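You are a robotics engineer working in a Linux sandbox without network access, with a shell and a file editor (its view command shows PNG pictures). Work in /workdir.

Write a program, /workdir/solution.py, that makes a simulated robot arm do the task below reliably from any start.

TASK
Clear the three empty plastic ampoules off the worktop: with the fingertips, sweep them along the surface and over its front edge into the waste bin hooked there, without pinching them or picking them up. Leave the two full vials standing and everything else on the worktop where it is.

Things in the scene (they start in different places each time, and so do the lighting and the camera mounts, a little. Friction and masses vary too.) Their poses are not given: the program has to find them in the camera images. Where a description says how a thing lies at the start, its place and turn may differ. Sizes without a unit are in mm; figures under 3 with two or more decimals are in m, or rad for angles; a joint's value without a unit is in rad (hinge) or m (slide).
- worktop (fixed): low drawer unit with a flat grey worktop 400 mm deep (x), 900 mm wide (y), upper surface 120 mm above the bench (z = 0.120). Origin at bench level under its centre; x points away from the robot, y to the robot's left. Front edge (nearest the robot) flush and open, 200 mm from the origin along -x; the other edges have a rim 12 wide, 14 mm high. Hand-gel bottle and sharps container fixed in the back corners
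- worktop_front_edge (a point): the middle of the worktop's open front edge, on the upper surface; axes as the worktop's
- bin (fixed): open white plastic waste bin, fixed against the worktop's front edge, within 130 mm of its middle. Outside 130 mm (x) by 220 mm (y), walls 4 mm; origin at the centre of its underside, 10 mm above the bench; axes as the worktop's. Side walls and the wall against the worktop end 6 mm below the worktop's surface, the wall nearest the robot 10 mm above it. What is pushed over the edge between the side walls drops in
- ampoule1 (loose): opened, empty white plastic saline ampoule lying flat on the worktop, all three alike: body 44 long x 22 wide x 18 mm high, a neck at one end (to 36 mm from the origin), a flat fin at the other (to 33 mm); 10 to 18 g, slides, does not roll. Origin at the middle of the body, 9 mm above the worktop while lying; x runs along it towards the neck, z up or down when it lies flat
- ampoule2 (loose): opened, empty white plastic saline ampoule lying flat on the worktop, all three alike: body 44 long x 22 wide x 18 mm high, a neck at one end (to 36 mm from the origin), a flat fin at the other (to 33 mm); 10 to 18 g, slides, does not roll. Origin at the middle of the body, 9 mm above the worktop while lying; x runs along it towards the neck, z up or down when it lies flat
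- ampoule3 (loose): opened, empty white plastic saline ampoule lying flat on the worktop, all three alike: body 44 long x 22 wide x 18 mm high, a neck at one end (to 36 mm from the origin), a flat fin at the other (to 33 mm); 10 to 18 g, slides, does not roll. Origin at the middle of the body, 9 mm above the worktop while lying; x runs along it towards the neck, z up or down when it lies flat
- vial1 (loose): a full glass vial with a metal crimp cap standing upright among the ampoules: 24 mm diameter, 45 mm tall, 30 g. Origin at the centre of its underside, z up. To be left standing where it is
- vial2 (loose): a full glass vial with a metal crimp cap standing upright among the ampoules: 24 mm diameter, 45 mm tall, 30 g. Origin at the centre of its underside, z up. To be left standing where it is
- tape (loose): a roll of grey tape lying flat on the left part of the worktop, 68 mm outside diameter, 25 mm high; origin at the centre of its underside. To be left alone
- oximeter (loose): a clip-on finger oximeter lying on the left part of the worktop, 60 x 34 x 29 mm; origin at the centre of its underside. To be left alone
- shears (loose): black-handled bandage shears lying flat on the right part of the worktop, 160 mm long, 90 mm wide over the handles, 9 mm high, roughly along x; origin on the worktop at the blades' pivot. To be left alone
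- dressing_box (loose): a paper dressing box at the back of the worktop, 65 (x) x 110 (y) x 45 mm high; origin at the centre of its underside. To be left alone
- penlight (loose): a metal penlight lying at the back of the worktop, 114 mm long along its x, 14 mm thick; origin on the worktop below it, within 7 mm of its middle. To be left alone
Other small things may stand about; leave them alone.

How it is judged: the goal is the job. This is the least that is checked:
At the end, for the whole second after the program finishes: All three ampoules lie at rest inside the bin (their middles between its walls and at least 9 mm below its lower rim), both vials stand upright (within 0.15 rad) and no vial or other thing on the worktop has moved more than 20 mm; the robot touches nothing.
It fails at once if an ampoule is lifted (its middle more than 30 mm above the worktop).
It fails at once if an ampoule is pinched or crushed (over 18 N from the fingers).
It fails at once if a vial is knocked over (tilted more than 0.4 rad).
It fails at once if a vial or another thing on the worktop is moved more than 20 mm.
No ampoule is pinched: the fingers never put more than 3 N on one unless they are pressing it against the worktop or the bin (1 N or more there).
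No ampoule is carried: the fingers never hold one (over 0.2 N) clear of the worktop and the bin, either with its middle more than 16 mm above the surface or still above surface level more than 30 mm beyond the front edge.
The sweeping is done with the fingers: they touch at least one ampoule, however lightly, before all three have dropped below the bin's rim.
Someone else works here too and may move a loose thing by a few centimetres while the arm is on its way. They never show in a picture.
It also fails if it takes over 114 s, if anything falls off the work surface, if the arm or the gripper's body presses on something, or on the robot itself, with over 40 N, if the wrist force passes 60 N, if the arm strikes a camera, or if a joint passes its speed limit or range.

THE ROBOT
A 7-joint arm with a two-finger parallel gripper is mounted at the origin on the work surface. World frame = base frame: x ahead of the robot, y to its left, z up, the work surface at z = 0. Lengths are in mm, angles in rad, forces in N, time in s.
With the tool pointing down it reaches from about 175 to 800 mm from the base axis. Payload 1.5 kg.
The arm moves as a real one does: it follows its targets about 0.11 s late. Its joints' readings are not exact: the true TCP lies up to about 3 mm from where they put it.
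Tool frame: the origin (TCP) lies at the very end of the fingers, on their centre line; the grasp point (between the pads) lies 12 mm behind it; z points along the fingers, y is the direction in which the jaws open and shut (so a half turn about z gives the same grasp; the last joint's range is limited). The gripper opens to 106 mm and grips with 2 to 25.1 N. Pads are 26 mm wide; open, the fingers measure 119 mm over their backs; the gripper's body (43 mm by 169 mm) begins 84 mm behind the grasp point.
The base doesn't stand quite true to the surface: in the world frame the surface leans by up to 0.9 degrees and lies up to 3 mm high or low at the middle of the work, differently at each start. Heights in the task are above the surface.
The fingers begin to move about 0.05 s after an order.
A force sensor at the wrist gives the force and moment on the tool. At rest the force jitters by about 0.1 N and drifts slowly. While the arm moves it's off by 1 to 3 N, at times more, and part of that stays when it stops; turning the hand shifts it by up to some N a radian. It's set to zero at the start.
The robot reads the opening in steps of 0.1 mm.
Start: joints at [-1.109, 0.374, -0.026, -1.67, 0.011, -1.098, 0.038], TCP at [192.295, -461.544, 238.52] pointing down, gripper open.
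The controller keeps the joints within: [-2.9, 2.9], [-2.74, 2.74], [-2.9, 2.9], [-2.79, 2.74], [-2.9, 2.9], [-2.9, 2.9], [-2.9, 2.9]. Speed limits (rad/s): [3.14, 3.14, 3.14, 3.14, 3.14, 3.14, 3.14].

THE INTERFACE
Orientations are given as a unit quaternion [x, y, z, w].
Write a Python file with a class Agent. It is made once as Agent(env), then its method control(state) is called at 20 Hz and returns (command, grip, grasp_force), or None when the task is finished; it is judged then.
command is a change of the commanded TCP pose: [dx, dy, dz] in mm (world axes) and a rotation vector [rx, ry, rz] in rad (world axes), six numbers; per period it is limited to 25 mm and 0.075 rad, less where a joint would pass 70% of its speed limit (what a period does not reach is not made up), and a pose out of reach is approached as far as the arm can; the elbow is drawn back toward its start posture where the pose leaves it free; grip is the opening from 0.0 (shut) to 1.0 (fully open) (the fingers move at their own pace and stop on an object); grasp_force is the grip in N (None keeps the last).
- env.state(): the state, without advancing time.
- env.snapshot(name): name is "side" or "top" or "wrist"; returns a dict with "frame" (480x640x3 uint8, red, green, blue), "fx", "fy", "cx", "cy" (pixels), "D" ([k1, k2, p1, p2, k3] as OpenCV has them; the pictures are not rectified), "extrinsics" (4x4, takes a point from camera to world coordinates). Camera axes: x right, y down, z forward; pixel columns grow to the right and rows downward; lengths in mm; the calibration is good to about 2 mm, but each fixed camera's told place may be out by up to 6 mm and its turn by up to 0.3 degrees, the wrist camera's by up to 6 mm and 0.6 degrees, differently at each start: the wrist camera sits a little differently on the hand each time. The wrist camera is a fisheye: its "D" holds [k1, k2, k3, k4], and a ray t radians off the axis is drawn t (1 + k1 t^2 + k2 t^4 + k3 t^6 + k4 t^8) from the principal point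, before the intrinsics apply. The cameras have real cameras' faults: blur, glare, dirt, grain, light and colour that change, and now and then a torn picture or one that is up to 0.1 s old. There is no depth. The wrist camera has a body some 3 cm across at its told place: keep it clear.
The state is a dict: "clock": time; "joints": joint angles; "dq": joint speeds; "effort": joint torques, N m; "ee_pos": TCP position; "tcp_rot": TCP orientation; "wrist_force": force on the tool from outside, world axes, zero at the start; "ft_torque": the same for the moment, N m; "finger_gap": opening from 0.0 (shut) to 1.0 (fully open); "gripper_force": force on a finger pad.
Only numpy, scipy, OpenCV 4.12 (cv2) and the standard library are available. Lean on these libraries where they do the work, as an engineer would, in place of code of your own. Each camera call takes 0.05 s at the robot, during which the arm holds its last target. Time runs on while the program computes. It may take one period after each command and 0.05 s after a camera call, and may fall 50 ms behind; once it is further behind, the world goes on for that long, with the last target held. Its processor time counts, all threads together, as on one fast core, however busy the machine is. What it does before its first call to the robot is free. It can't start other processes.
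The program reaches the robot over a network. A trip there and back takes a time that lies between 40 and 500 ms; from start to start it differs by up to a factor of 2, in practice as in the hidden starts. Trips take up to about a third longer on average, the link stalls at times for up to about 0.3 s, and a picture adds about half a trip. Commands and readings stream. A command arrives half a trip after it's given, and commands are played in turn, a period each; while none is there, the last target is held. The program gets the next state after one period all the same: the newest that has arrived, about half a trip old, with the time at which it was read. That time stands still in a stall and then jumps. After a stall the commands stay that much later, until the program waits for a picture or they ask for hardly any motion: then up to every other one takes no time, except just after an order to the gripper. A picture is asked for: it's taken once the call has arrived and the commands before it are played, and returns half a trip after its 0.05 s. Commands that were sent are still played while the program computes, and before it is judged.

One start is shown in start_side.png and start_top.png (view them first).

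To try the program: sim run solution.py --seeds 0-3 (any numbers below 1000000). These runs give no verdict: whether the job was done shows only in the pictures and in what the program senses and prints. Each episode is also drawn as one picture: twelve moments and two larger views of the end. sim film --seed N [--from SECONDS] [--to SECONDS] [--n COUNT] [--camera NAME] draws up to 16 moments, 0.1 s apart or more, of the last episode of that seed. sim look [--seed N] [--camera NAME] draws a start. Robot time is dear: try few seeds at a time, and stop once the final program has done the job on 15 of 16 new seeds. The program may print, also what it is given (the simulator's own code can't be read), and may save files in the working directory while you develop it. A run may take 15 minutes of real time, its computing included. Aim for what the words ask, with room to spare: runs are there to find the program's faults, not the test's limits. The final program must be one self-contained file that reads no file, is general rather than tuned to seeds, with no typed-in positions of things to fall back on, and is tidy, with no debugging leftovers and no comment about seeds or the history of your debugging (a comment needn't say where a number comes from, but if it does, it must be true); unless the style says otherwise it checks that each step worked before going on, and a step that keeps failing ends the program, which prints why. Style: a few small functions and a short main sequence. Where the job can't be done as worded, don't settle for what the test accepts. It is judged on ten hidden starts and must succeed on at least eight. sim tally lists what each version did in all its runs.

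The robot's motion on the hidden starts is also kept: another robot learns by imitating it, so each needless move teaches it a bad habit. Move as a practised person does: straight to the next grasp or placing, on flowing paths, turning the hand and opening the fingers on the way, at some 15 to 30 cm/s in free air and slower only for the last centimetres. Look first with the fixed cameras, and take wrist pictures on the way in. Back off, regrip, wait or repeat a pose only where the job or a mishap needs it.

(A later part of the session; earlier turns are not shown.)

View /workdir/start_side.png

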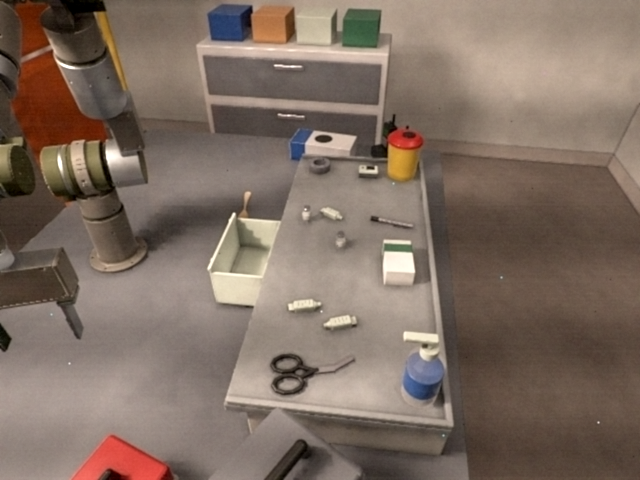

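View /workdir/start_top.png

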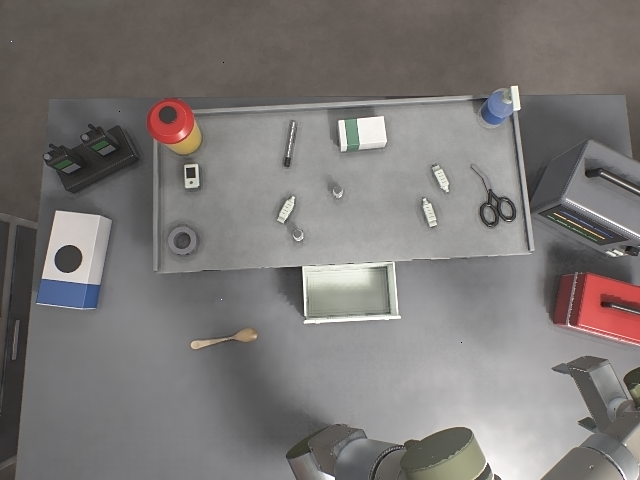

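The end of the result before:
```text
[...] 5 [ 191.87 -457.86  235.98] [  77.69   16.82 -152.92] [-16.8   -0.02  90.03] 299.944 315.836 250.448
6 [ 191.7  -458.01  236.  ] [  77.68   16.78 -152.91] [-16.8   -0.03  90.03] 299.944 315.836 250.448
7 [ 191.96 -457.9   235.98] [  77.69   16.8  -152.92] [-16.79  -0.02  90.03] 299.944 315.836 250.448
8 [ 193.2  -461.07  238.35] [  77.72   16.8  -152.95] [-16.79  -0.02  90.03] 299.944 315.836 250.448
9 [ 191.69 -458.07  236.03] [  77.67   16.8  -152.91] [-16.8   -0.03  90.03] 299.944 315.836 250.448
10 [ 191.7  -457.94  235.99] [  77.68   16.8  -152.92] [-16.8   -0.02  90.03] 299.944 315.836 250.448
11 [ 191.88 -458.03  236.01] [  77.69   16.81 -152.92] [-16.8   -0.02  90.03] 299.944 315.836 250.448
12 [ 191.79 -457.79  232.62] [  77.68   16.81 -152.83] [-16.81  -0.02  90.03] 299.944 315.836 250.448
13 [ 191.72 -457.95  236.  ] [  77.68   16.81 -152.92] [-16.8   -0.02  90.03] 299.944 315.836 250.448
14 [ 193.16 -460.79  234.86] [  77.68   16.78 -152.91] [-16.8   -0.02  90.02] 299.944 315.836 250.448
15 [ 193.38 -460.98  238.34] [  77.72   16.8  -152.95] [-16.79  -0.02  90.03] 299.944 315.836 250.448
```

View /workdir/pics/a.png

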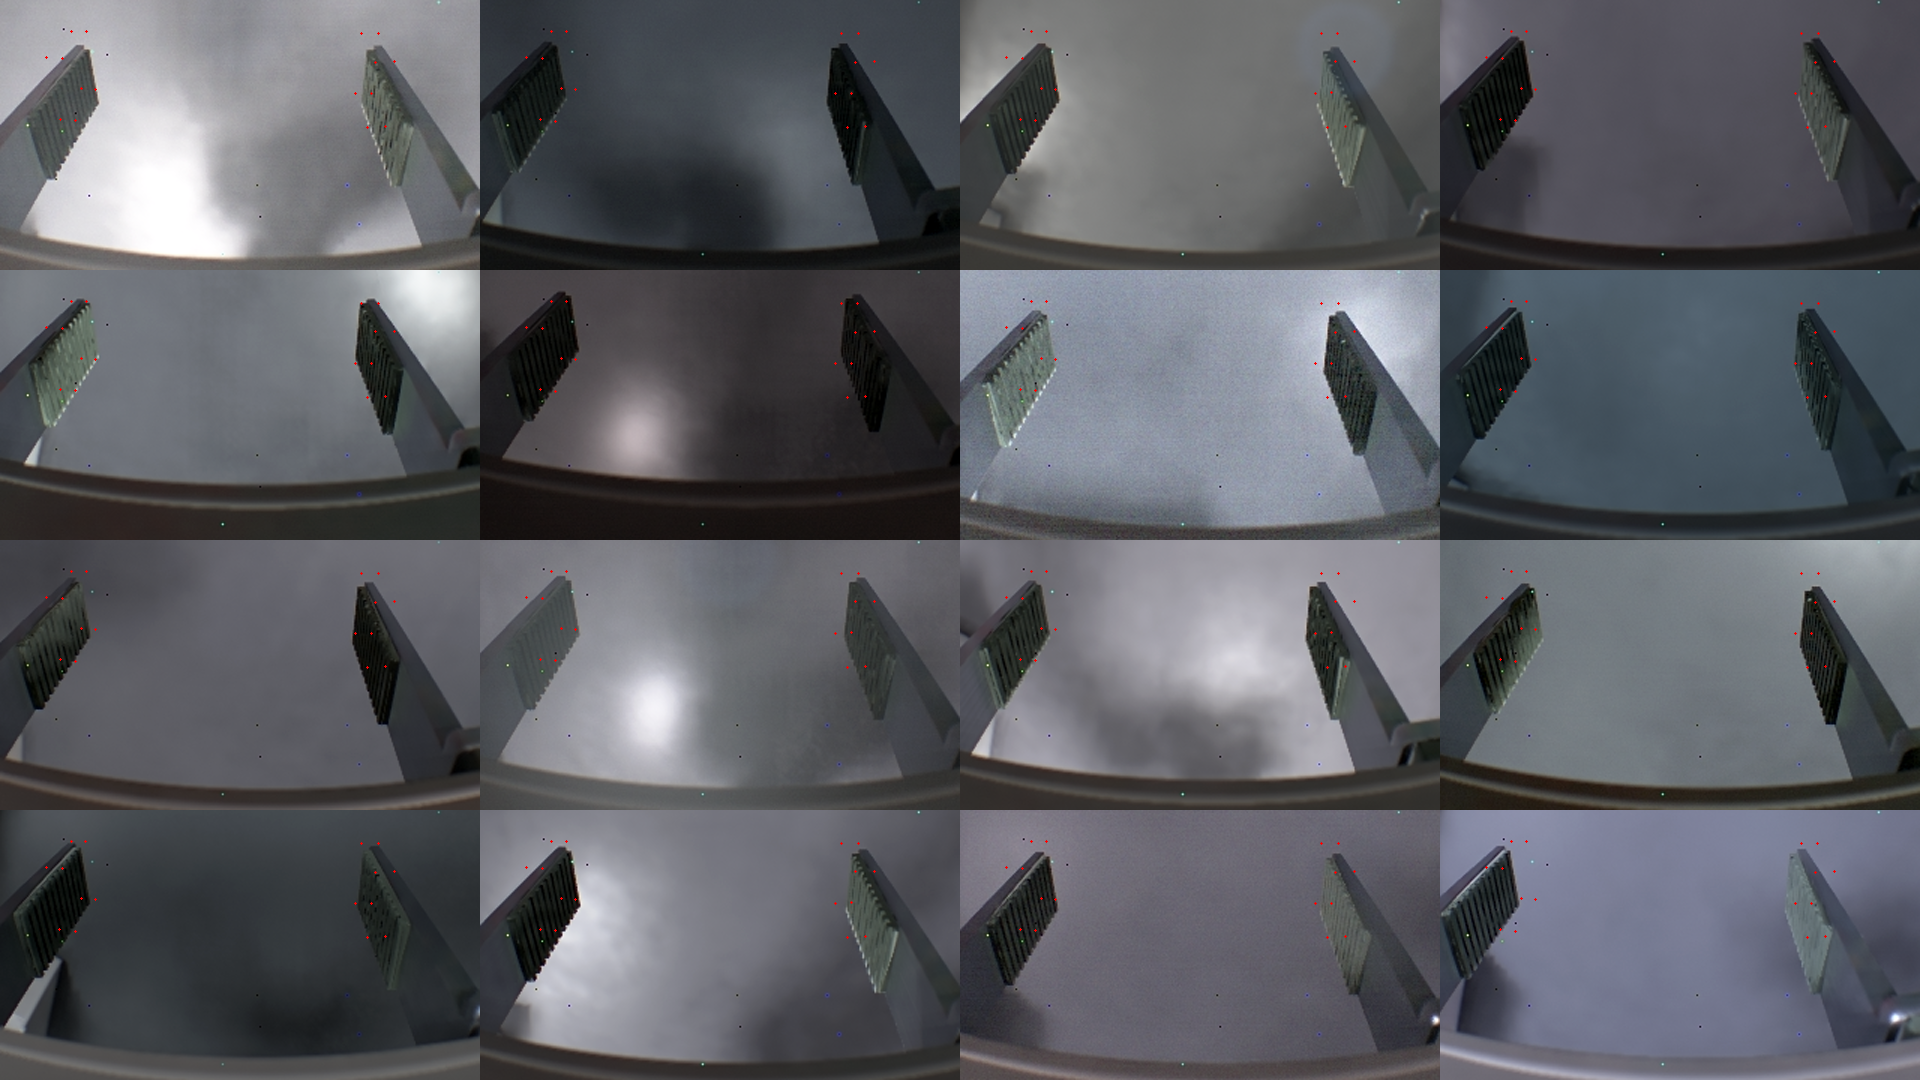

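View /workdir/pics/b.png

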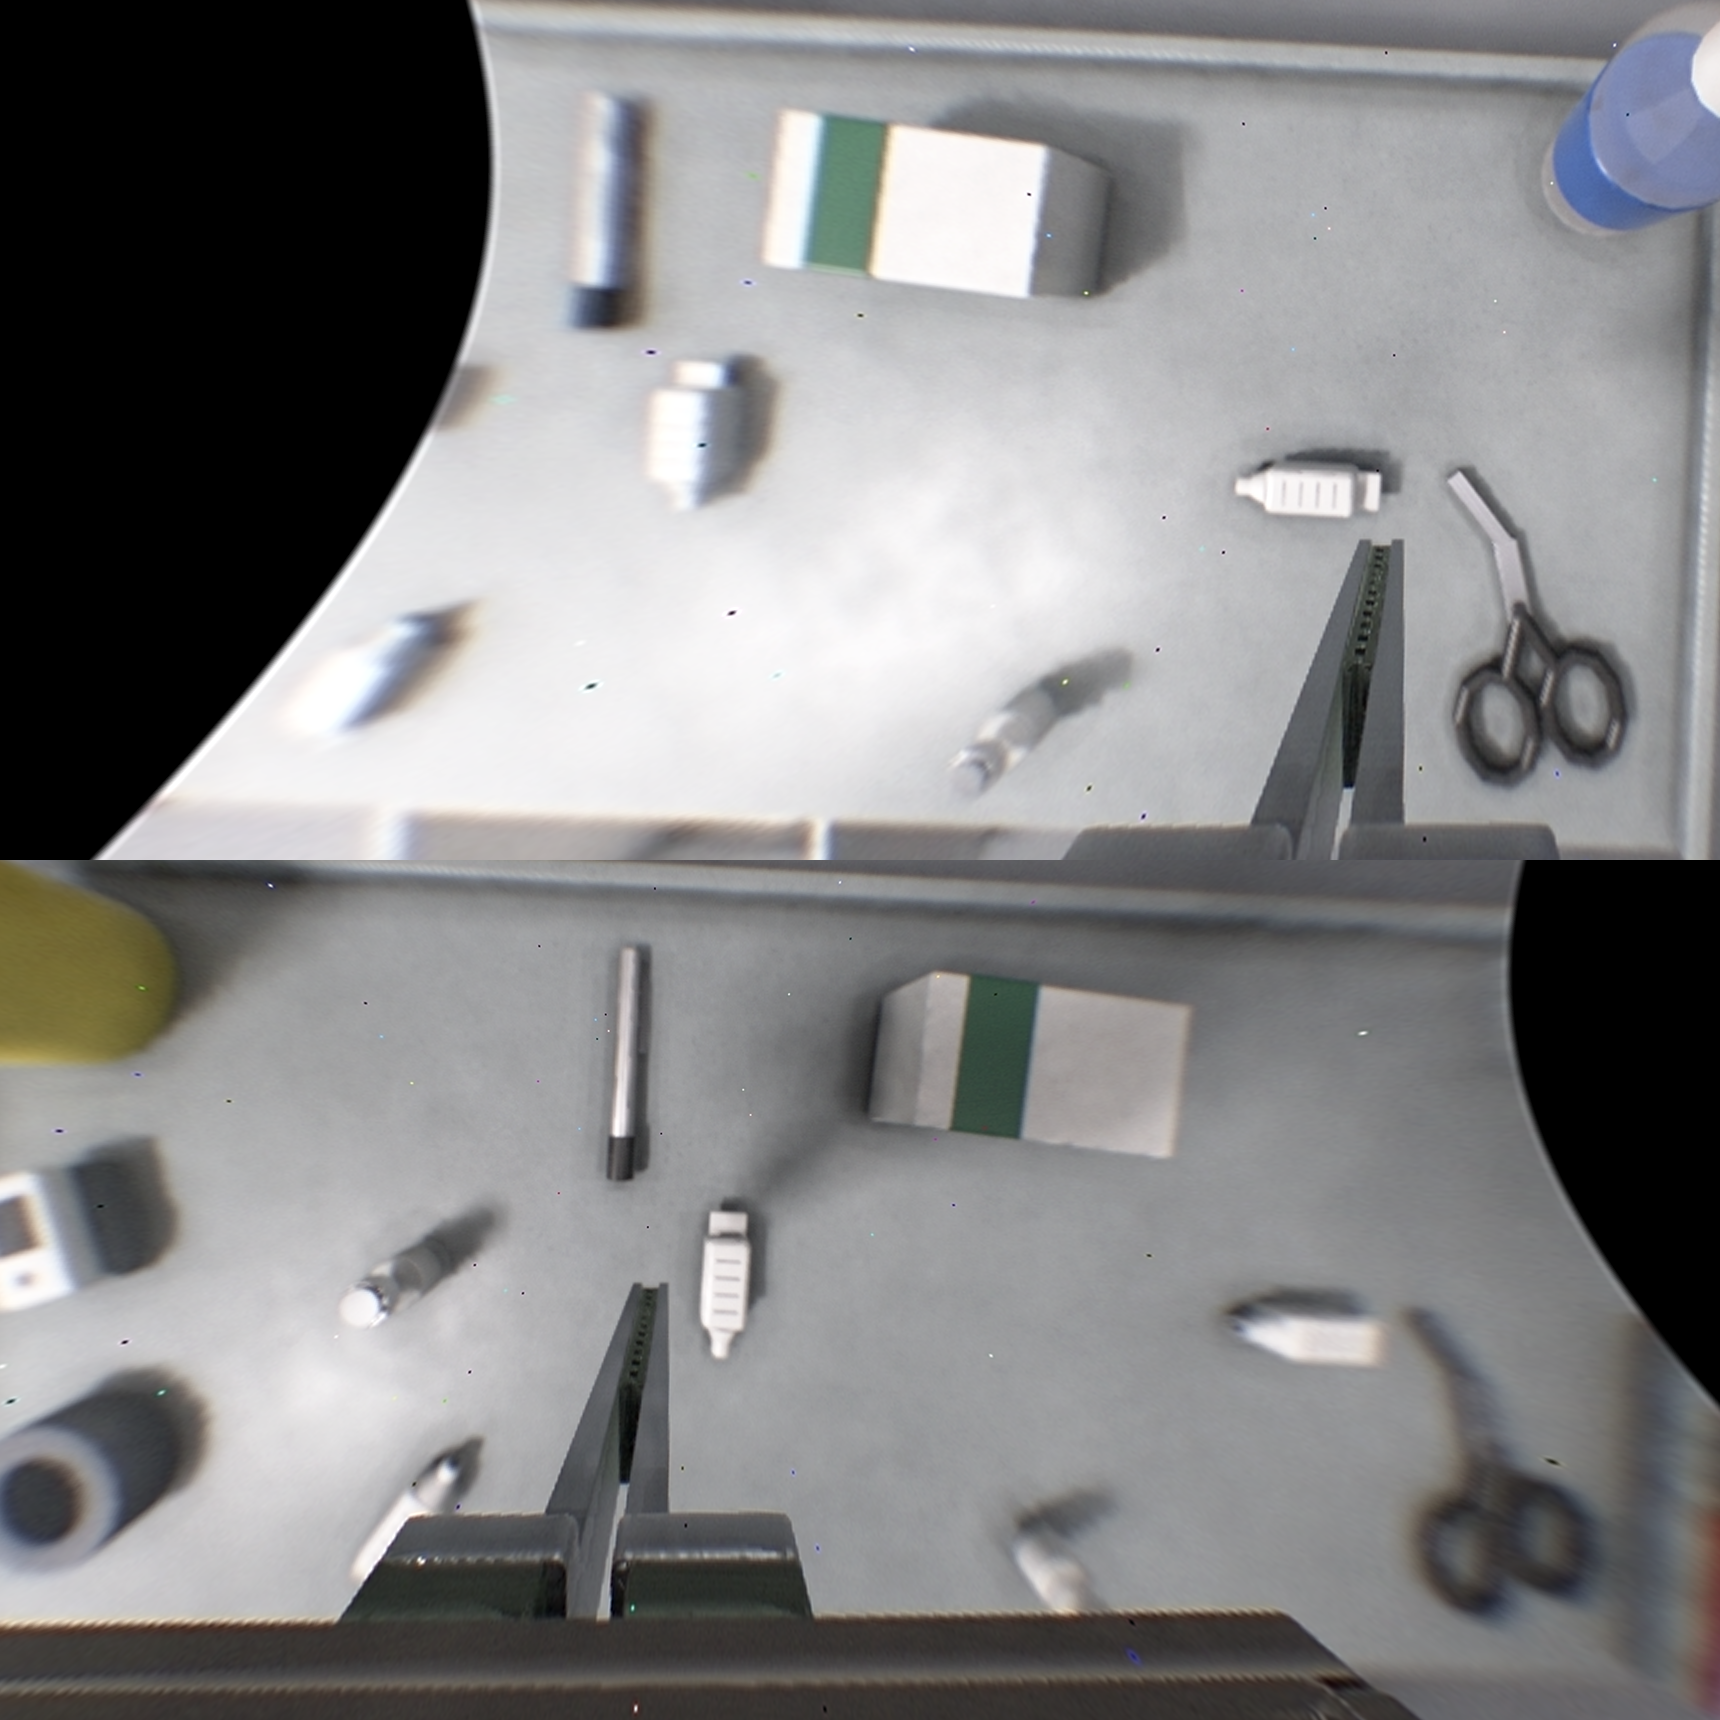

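```bash
cd /workdir; cat > dev/p1.py <<'E'
"""Sweep three empty ampoules off the worktop into the bin with the backs of the shut fingers.

Places and directions in the horizontal plane are complex numbers x + iy (mm, world frame).
Heights of things are above the worktop.
"""
from dataclasses import dataclass, replace

import cv2
import numpy as np
from scipy import ndimage
from scipy.spatial.transform import Rotation

cv2.setNumThreads(1)

TOP = 120.0                                   # nominal height of the worktop
CORNER, PIXEL, SIZE = 50 - 700j, 2.0, (480, 700)  # the map on which pictures are laid out


# ---------------------------------------------------------------- shapes

def turn(angle):
    return np.exp(1j * angle)


def grid(half_x, half_y, step):
    nx, ny = int(half_x / step), int(half_y / step)
    return step * (np.arange(-nx, nx + 1)[:, None] + 1j * np.arange(-ny, ny + 1))


def oval(rx, ry, centre=0):
    t = np.linspace(0, 2 * np.pi, 17)
    return centre + rx * np.cos(t) + 1j * ry * np.sin(t)


def oblong(x, y):
    return np.array([x + 1j * y, -x + 1j * y, -x - 1j * y, x - 1j * y, x + 1j * y]) / 2


class Shape:
    """Outlines (corners, heights), sampled into edge points with their inward normals."""

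    def __init__(self, *outlines, white=False, round_=False, spacing=6):
        self.outlines, self.white, self.round = outlines, white, round_
        points, heights, normals = [], [], []
        for corners, z in outlines:
            corners, z = np.broadcast_arrays(corners, z)
            along = np.r_[0, np.cumsum(np.hypot(abs(np.diff(corners)), np.diff(z)))]
            s = np.arange(spacing / 2, along[-1], spacing)
            points.append(np.interp(s, along, corners))
            heights.append(np.interp(s, along, z))
            normals.append(1j * turn(np.angle(np.diff(corners)[np.searchsorted(along, s) - 1])))
        self.points, self.heights, self.normals = map(np.concatenate, (points, heights, normals))


AMPOULE = Shape(([22 + 11j, -22 + 11j], 15), ([-22 - 11j, 22 - 11j], 15),
                ([22 - 11j, 28 - 4j, 36 - 4j, 36 + 4j, 28 + 4j, 22 + 11j], 10),
                ([-23 + 9j, -33 + 9j, -33 - 9j, -23 - 9j], 10), white=True, spacing=5)
VIAL = Shape((oval(10, 10), 45),
             (np.r_[oval(12, 12)[4:13] - .1, oval(12, 12)[12]], np.r_[[0] * 9, 32]),
             ([12j + .1, 12j], [32, 0]), round_=True, spacing=4)
TAPE = Shape((oval(34, 34), 25), (oval(20, 20), 25))
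OXIMETER = Shape((oblong(60, 34), 29), white=True)
BOX = Shape((oblong(65, 110), 45), white=True, spacing=10)
PENLIGHT = Shape((oblong(114, 14), 7), spacing=8)
SHEARS = Shape(*[(oval(26 + d, 18 + d, -56 + y), 6) for y in (23j, -23j) for d in (4, -4)],
               ([-30 - 16j, -6j, 30 - 5j, 69 + 12j], 4), ([65 + 20j, 27 + 5j, 6j, -30 + 16j], 4), spacing=10)
BIN = Shape(([-130 - 111j, 1 - 111j, 1 + 111j, -130 + 111j], -6), ([-131 + 111j, -131 - 111j], 10),
            ([-125 + 105j, -5 + 105j, -5 - 105j, -125 - 105j], -6), ([-125 - 105j, -125 + 105j], 10),
            white=True, spacing=25)
WORKTOP = Shape(([450j, -450j], 0), *[([y, 260 + y], 14) for y in (438j, 450j, -438j, -450j)], spacing=20)


@dataclass
class Thing:
    shape: Shape
    place: complex
    yaw: float
    score: float = 0.0

    def world(self, local):
        return self.place + np.asarray(local) * turn(self.yaw)

    def local(self, world):
        return (world - self.place) * turn(-self.yaw)


# ---------------------------------------------------------------- seeing

def to_map(place):
    """Pixel coordinates (column, row) on the map."""
    return np.asarray((place - CORNER) / PIXEL, np.complex64)[..., None].view(np.float32)


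def sample(image, place, border=0):
    pixels = to_map(place).reshape(len(place), -1, 2)
    values = cv2.remap(image, pixels, None, cv2.INTER_LINEAR, borderValue=border)
    return values.reshape(place.shape + image.shape[2:])


class View:
    """A picture laid out on the worktop's plane, kept as the directions of its edges."""

    def __init__(self, shot, level=TOP, shift=(0, 0, 0)):
        pose, fisheye = shot["extrinsics"], len(shot["D"]) == 4
        x, y, z = pose[:3, 3] + shift
        self.foot, self.height, self.level = complex(x, y), z - level, level
        column, row = to_map(self.foot)
        lens = np.array([[shot["fx"], 0, shot["cx"]], [0, shot["fy"], shot["cy"]], [0, 0, 1]])
        plan = np.array([[self.height / PIXEL, 0, -column], [0, self.height / PIXEL, -row], [0, 0, -1]])
        maps = (cv2.fisheye if fisheye else cv2).initUndistortRectifyMap(
            lens, shot["D"], pose[:3, :3].copy(), plan, SIZE, cv2.CV_32FC1)
        grey = cv2.cvtColor(shot["frame"], cv2.COLOR_RGB2GRAY)
        grey = cv2.GaussianBlur(cv2.medianBlur(grey, 3).astype(np.float32), (0, 0), 1) if fisheye else grey
        self.grey = cv2.remap(grey.astype(np.float32), *maps, cv2.INTER_LINEAR, borderMode=cv2.BORDER_REPLICATE)
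        self.clear = cv2.remap(np.ones_like(grey, np.float32), *maps, cv2.INTER_NEAREST)
        smooth = cv2.GaussianBlur(self.grey, (0, 0), 0.8)
        slope = np.dstack([cv2.Sobel(smooth, -1, 1, 0), cv2.Sobel(smooth, -1, 0, 1)])
        strength = np.hypot(slope[..., 0], slope[..., 1])
        noise = 2.5 * np.median(strength[::3, ::3][self.clear[::3, ::3] > 0]) + 2
        self.edges = slope * (self.clear / np.hypot(strength, noise))[..., None]

    def project(self, place, height):
        """Where the ray through a point meets the worktop's plane."""
        scale = np.float32(self.height / (self.height - height))
        return np.complex64(place - self.foot) * scale + np.complex64(self.foot)

    def match(self, shape, places, yaw):
        """How well the picture's edges follow the shape's outlines at each place (at most 1)."""
        heading = turn(np.angle(places - self.foot) if shape.round else np.array(yaw)).astype(np.complex64)
        points = np.complex64(places)[..., None] + heading[..., None] * np.complex64(shape.points)
        edges = sample(self.edges, self.project(points, shape.heights)).view(np.complex64)[..., 0]
        power = 1 if shape.white else 2        # squaring drops the sign of the contrast
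        total = np.einsum("...k,k", edges if shape.white else edges * edges, np.complex64(shape.normals.conj() ** power))
        return (total * heading.conj() ** power).real / len(shape.points)


def match(views, shape, places, yaws):
    """Best score and yaw at each place of a grid. Views after the first may be some mm out."""
    slack = 2 * round(6 / abs(places[0, 1] - places[0, 0])) + 1
    scores = np.array([np.mean([cv2.dilate(view.match(shape, places, yaw), np.ones((slack, slack) if i else (1, 1)))
                                for i, view in enumerate(views)], axis=0) for yaw in yaws])
    return scores.max(axis=0), np.asarray(yaws)[scores.argmax(axis=0)]


def room(things):
    """Map of the distance to the nearest of the things."""
    free = np.ones(SIZE[::-1], np.uint8)
    for thing in things:
        for corners, _ in thing.shape.outlines:
            cv2.fillConvexPoly(free, cv2.convexHull(np.int32(to_map(thing.world(corners)).round())), 0)
    return PIXEL * cv2.distanceTransform(free, cv2.DIST_L2, 5)


def find(views, shape, places, yaws, others=(), count=1):
    """The best fits of a shape that keep clear of the other things and of each other."""
    scores, best_yaws = match(views, shape, places, yaws)
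    yaw_step = yaws[1] - yaws[0] if len(yaws) > 1 else 0
    found = []
    for _ in range(count):
        free = sample(room([*others, *found]), places) > 14
        best = np.argmax(np.where(free, scores, -1))
        near = places.flat[best] + grid(7, 7, 1)
        fine, fine_yaws = match(views, shape, near, np.unique(best_yaws.flat[best] + yaw_step * np.linspace(-.75, .75, 11)))
        best = np.argmax(fine)
        found.append(Thing(shape, near.flat[best], fine_yaws.flat[best], fine.flat[best]))
    return found


def spread(half, step):
    return np.arange(-half, half + step / 2, step)


def survey(views):
    """Find the bin, the worktop (by its front edge), the things to leave alone and the ampoules."""
    bin_, = find(views, BIN, 470 + grid(110, 220, 3), spread(.16, .04))
    top, = find(views, WORKTOP, bin_.world(grid(4, 140, 2)), bin_.yaw + spread(.02, .01))
    things = []
    for shape, middle, half_x, half_y, yaws in (
            (BOX, 300, 70, 280, spread(.6, .2)), (TAPE, 170 + 340j, 150, 90, [0]),
            (OXIMETER, 170 + 340j, 150, 90, spread(1.5, .25)), (SHEARS, 170 - 340j, 120, 80, spread(.6, .12)),
            (PENLIGHT, 300, 65, 280, spread(1, .125))):
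        things += find(views, shape, top.world(middle + grid(half_x, half_y, 4)), top.yaw + np.array(yaws), things)
    area = top.world(150 + grid(140, 360, 3))
    ampoules = find(views, AMPOULE, area, spread(np.pi, np.pi / 9)[1:], things, count=4)
    things += find(views, VIAL, area, [0], things + ampoules[:3], count=3)
    return bin_, top, things, ampoules
E
cat > dev/t1.py <<'E'
import sys,pickle,time; sys.path.insert(0,'dev')
from p1 import *
def draw(v,things,k=1.6):
    im=cv2.cvtColor(cv2.resize(np.clip(v.grey,0,255).astype('u1'),None,fx=k,fy=k,interpolation=cv2.INTER_CUBIC),cv2.COLOR_GRAY2BGR)
    for t in things:
        yaw=np.angle(t.place-v.foot) if t.shape.round else t.yaw
        for p in to_map(v.project(t.place+t.shape.points*turn(yaw),t.shape.heights)):
            cv2.circle(im,tuple(int(round(x)) for x in (p+.5)*k-.5),1,(0,0,255) if t.shape is VIAL else (255,0,0) if t.shape is AMPOULE else (0,160,0),-1)
    return im.transpose(1,0,2)[::-1,::-1][int(50*k):int(360*k),int(80*k):int(620*k)]
if __name__=='__main__':
  ims=[]
  for s in range(16):
    sh=pickle.load(open(f'data/s{s}.pkl','rb'))['shots']; t=time.time()
    vs=[View(sh[0][1]),View(sh[1][1])]; t1=time.time()
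    b,top,th,am=survey(vs)
    f=lambda l:' '.join('%.2f'%x.score for x in l)
    print(s,'%.2f %.2f'%(t1-t,time.time()-t1),f([b,top]),'|',f(th[:5]),'|',f(am),'|',f(th[5:]),'|',np.round(top.place),round(top.yaw,3),round(b.yaw,3),np.round(top.local(b.place)),[complex(np.round(top.local(a.place))) for a in am[:3]+th[5:7]])
    ims.append(draw(vs[0],[b,top]+th[:-1]+am[:3]))
  for g in (0,1): cv2.imwrite(f'pics/t{g}.png',np.vstack([np.hstack(ims[i:i+2]) for i in range(8*g,8*g+8,2)]))
E
python3 dev/t1.py
```

```text
0 0.10 4.14 0.73 0.85 | 0.80 0.69 0.90 0.69 0.78 | 0.86 0.92 0.92 0.55 | 0.64 0.53 0.49 | (451+67j) -0.059 -0.068 (-2+106j) [(72+199j), (198+48j), (182-250j), (74-134j), (193+200j)]
1 0.09 3.75 0.71 0.73 | 0.68 0.61 0.76 0.58 0.71 | 0.91 0.84 0.78 0.48 | 0.53 0.55 0.47 | (479+0j) 0.056 0.046 (-3-24j) [(73+184j), (149+173j), (208-137j), (107-114j), (188+2j)]
2 0.08 3.29 0.92 0.84 | 0.89 0.64 0.95 0.63 0.81 | 0.93 0.72 0.71 0.52 | 0.49 0.47 0.41 | (464+31j) -0.046 -0.046 (-1+60j) [(54+82j), (160-241j), (192+164j), (80-100j), (172-16j)]
3 0.07 3.30 0.74 0.88 | 0.83 0.70 0.88 0.72 0.82 | 0.93 0.92 0.77 0.63 | 0.50 0.45 0.43 | (494+44j) 0.009 0.006 (-3-17j) [(214-104j), (74-67j), (140-184j), (147+185j), (167+201j)]
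4 0.06 3.55 0.79 0.83 | 0.84 0.67 0.82 0.69 0.73 | 0.92 0.91 0.79 0.51 | 0.40 0.38 0.27 | (462+11j) -0.054 -0.046 (-2-32j) [(85+204j), (93+82j), (156+292j), (91-80j), (199-200j)]
5 0.08 3.18 0.69 0.74 | 0.83 0.74 0.73 0.67 0.81 | 0.88 0.68 0.69 0.54 | 0.56 0.49 0.42 | (508+10j) -0.03 -0.028 (-5-31j) [(151-71j), (59-224j), (100-11j), (94+92j), (175+178j)]
6 0.06 3.22 0.72 0.76 | 0.79 0.65 0.87 0.67 0.76 | 0.91 0.88 0.91 0.50 | 0.43 0.46 0.32 | (487+16j) -0.012 -0.022 (-3+36j) [(173-99j), (89+205j), (175-220j), (97+103j), (162+20j)]
7 0.08 3.26 0.76 0.90 | 0.77 0.68 0.78 0.74 0.73 | 0.92 0.93 0.62 0.78 | 0.47 0.44 0.38 | (476+3j) -0.028 -0.034 (-5+96j) [(45+103j), (121-82j), (10+84j), (187-201j), (167-9j)]
8 0.07 3.81 0.85 0.83 | 0.87 0.73 0.68 0.68 0.75 | 0.93 0.93 0.75 0.53 | 0.50 0.47 0.38 | (482+17j) 0.03 0.034 (-3-29j) [(153+82j), (89+201j), (108-214j), (102-114j), (62+85j)]
9 0.06 3.23 0.47 0.59 | 0.66 0.58 0.78 0.65 0.69 | 0.82 0.85 0.73 0.50 | 0.52 0.36 0.36 | (484+19j) 0.034 0.034 (-6+109j) [(60-285j), (219-103j), (113-18j), (110+98j), (106-66j)]
10 0.05 2.61 0.64 0.84 | 0.79 0.52 0.78 0.66 0.76 | 0.91 0.73 0.72 0.49 | 0.63 0.61 0.34 | (469-2j) -0.043 -0.058 (-1-96j) [(147-186j), (70-34j), (174-77j), (89+92j), (168+209j)]
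11 0.07 3.59 0.58 0.77 | 0.44 0.67 0.77 0.66 0.40 | 0.92 0.76 0.59 0.39 | 0.34 0.30 0.27 | (439+49j) -0.056 -0.052 (-3+111j) [(85+221j), (113+63j), (155-97j), (106-107j), (199-195j)]
12 0.07 3.41 0.71 0.85 | 0.79 0.56 0.79 0.75 0.80 | 0.94 0.94 0.91 0.43 | 0.53 0.49 0.39 | (443+17j) -0.038 -0.04 (-5-70j) [(117-96j), (220-197j), (152+281j), (159-4j), (65+117j)]
13 0.07 3.37 0.74 0.82 | 0.82 0.60 0.91 0.67 0.74 | 0.89 0.85 0.71 0.52 | 0.60 0.50 0.38 | (471+25j) -0.028 -0.034 (-2+116j) [(132+62j), (176+192j), (166-119j), (92+101j), (77-89j)]
14 0.07 3.52 0.59 0.81 | 0.73 0.56 0.70 0.71 0.73 | 0.91 0.90 0.70 0.46 | 0.47 0.43 0.40 | (496-10j) 0.045 0.052 (-6+13j) [(180-91j), (180+112j), (147-268j), (57-70j), (77-87j)]
15 0.10 3.47 0.76 0.89 | 0.86 0.74 0.81 0.70 0.79 | 0.93 0.94 0.94 0.63 | 0.54 0.49 0.39 | (488+21j) -0.052 -0.046 (-4-93j) [(166+70j), (41+25j), (122-172j), (172+186j), (80-89j)]
/workdir/dev/p1.py:151: RuntimeWarning: overflow encountered in multiply
  return PIXEL * cv2.distanceTransform(free, cv2.DIST_L2, 5)
```

View /workdir/pics/t0.png

View /workdir/pics/t1.png

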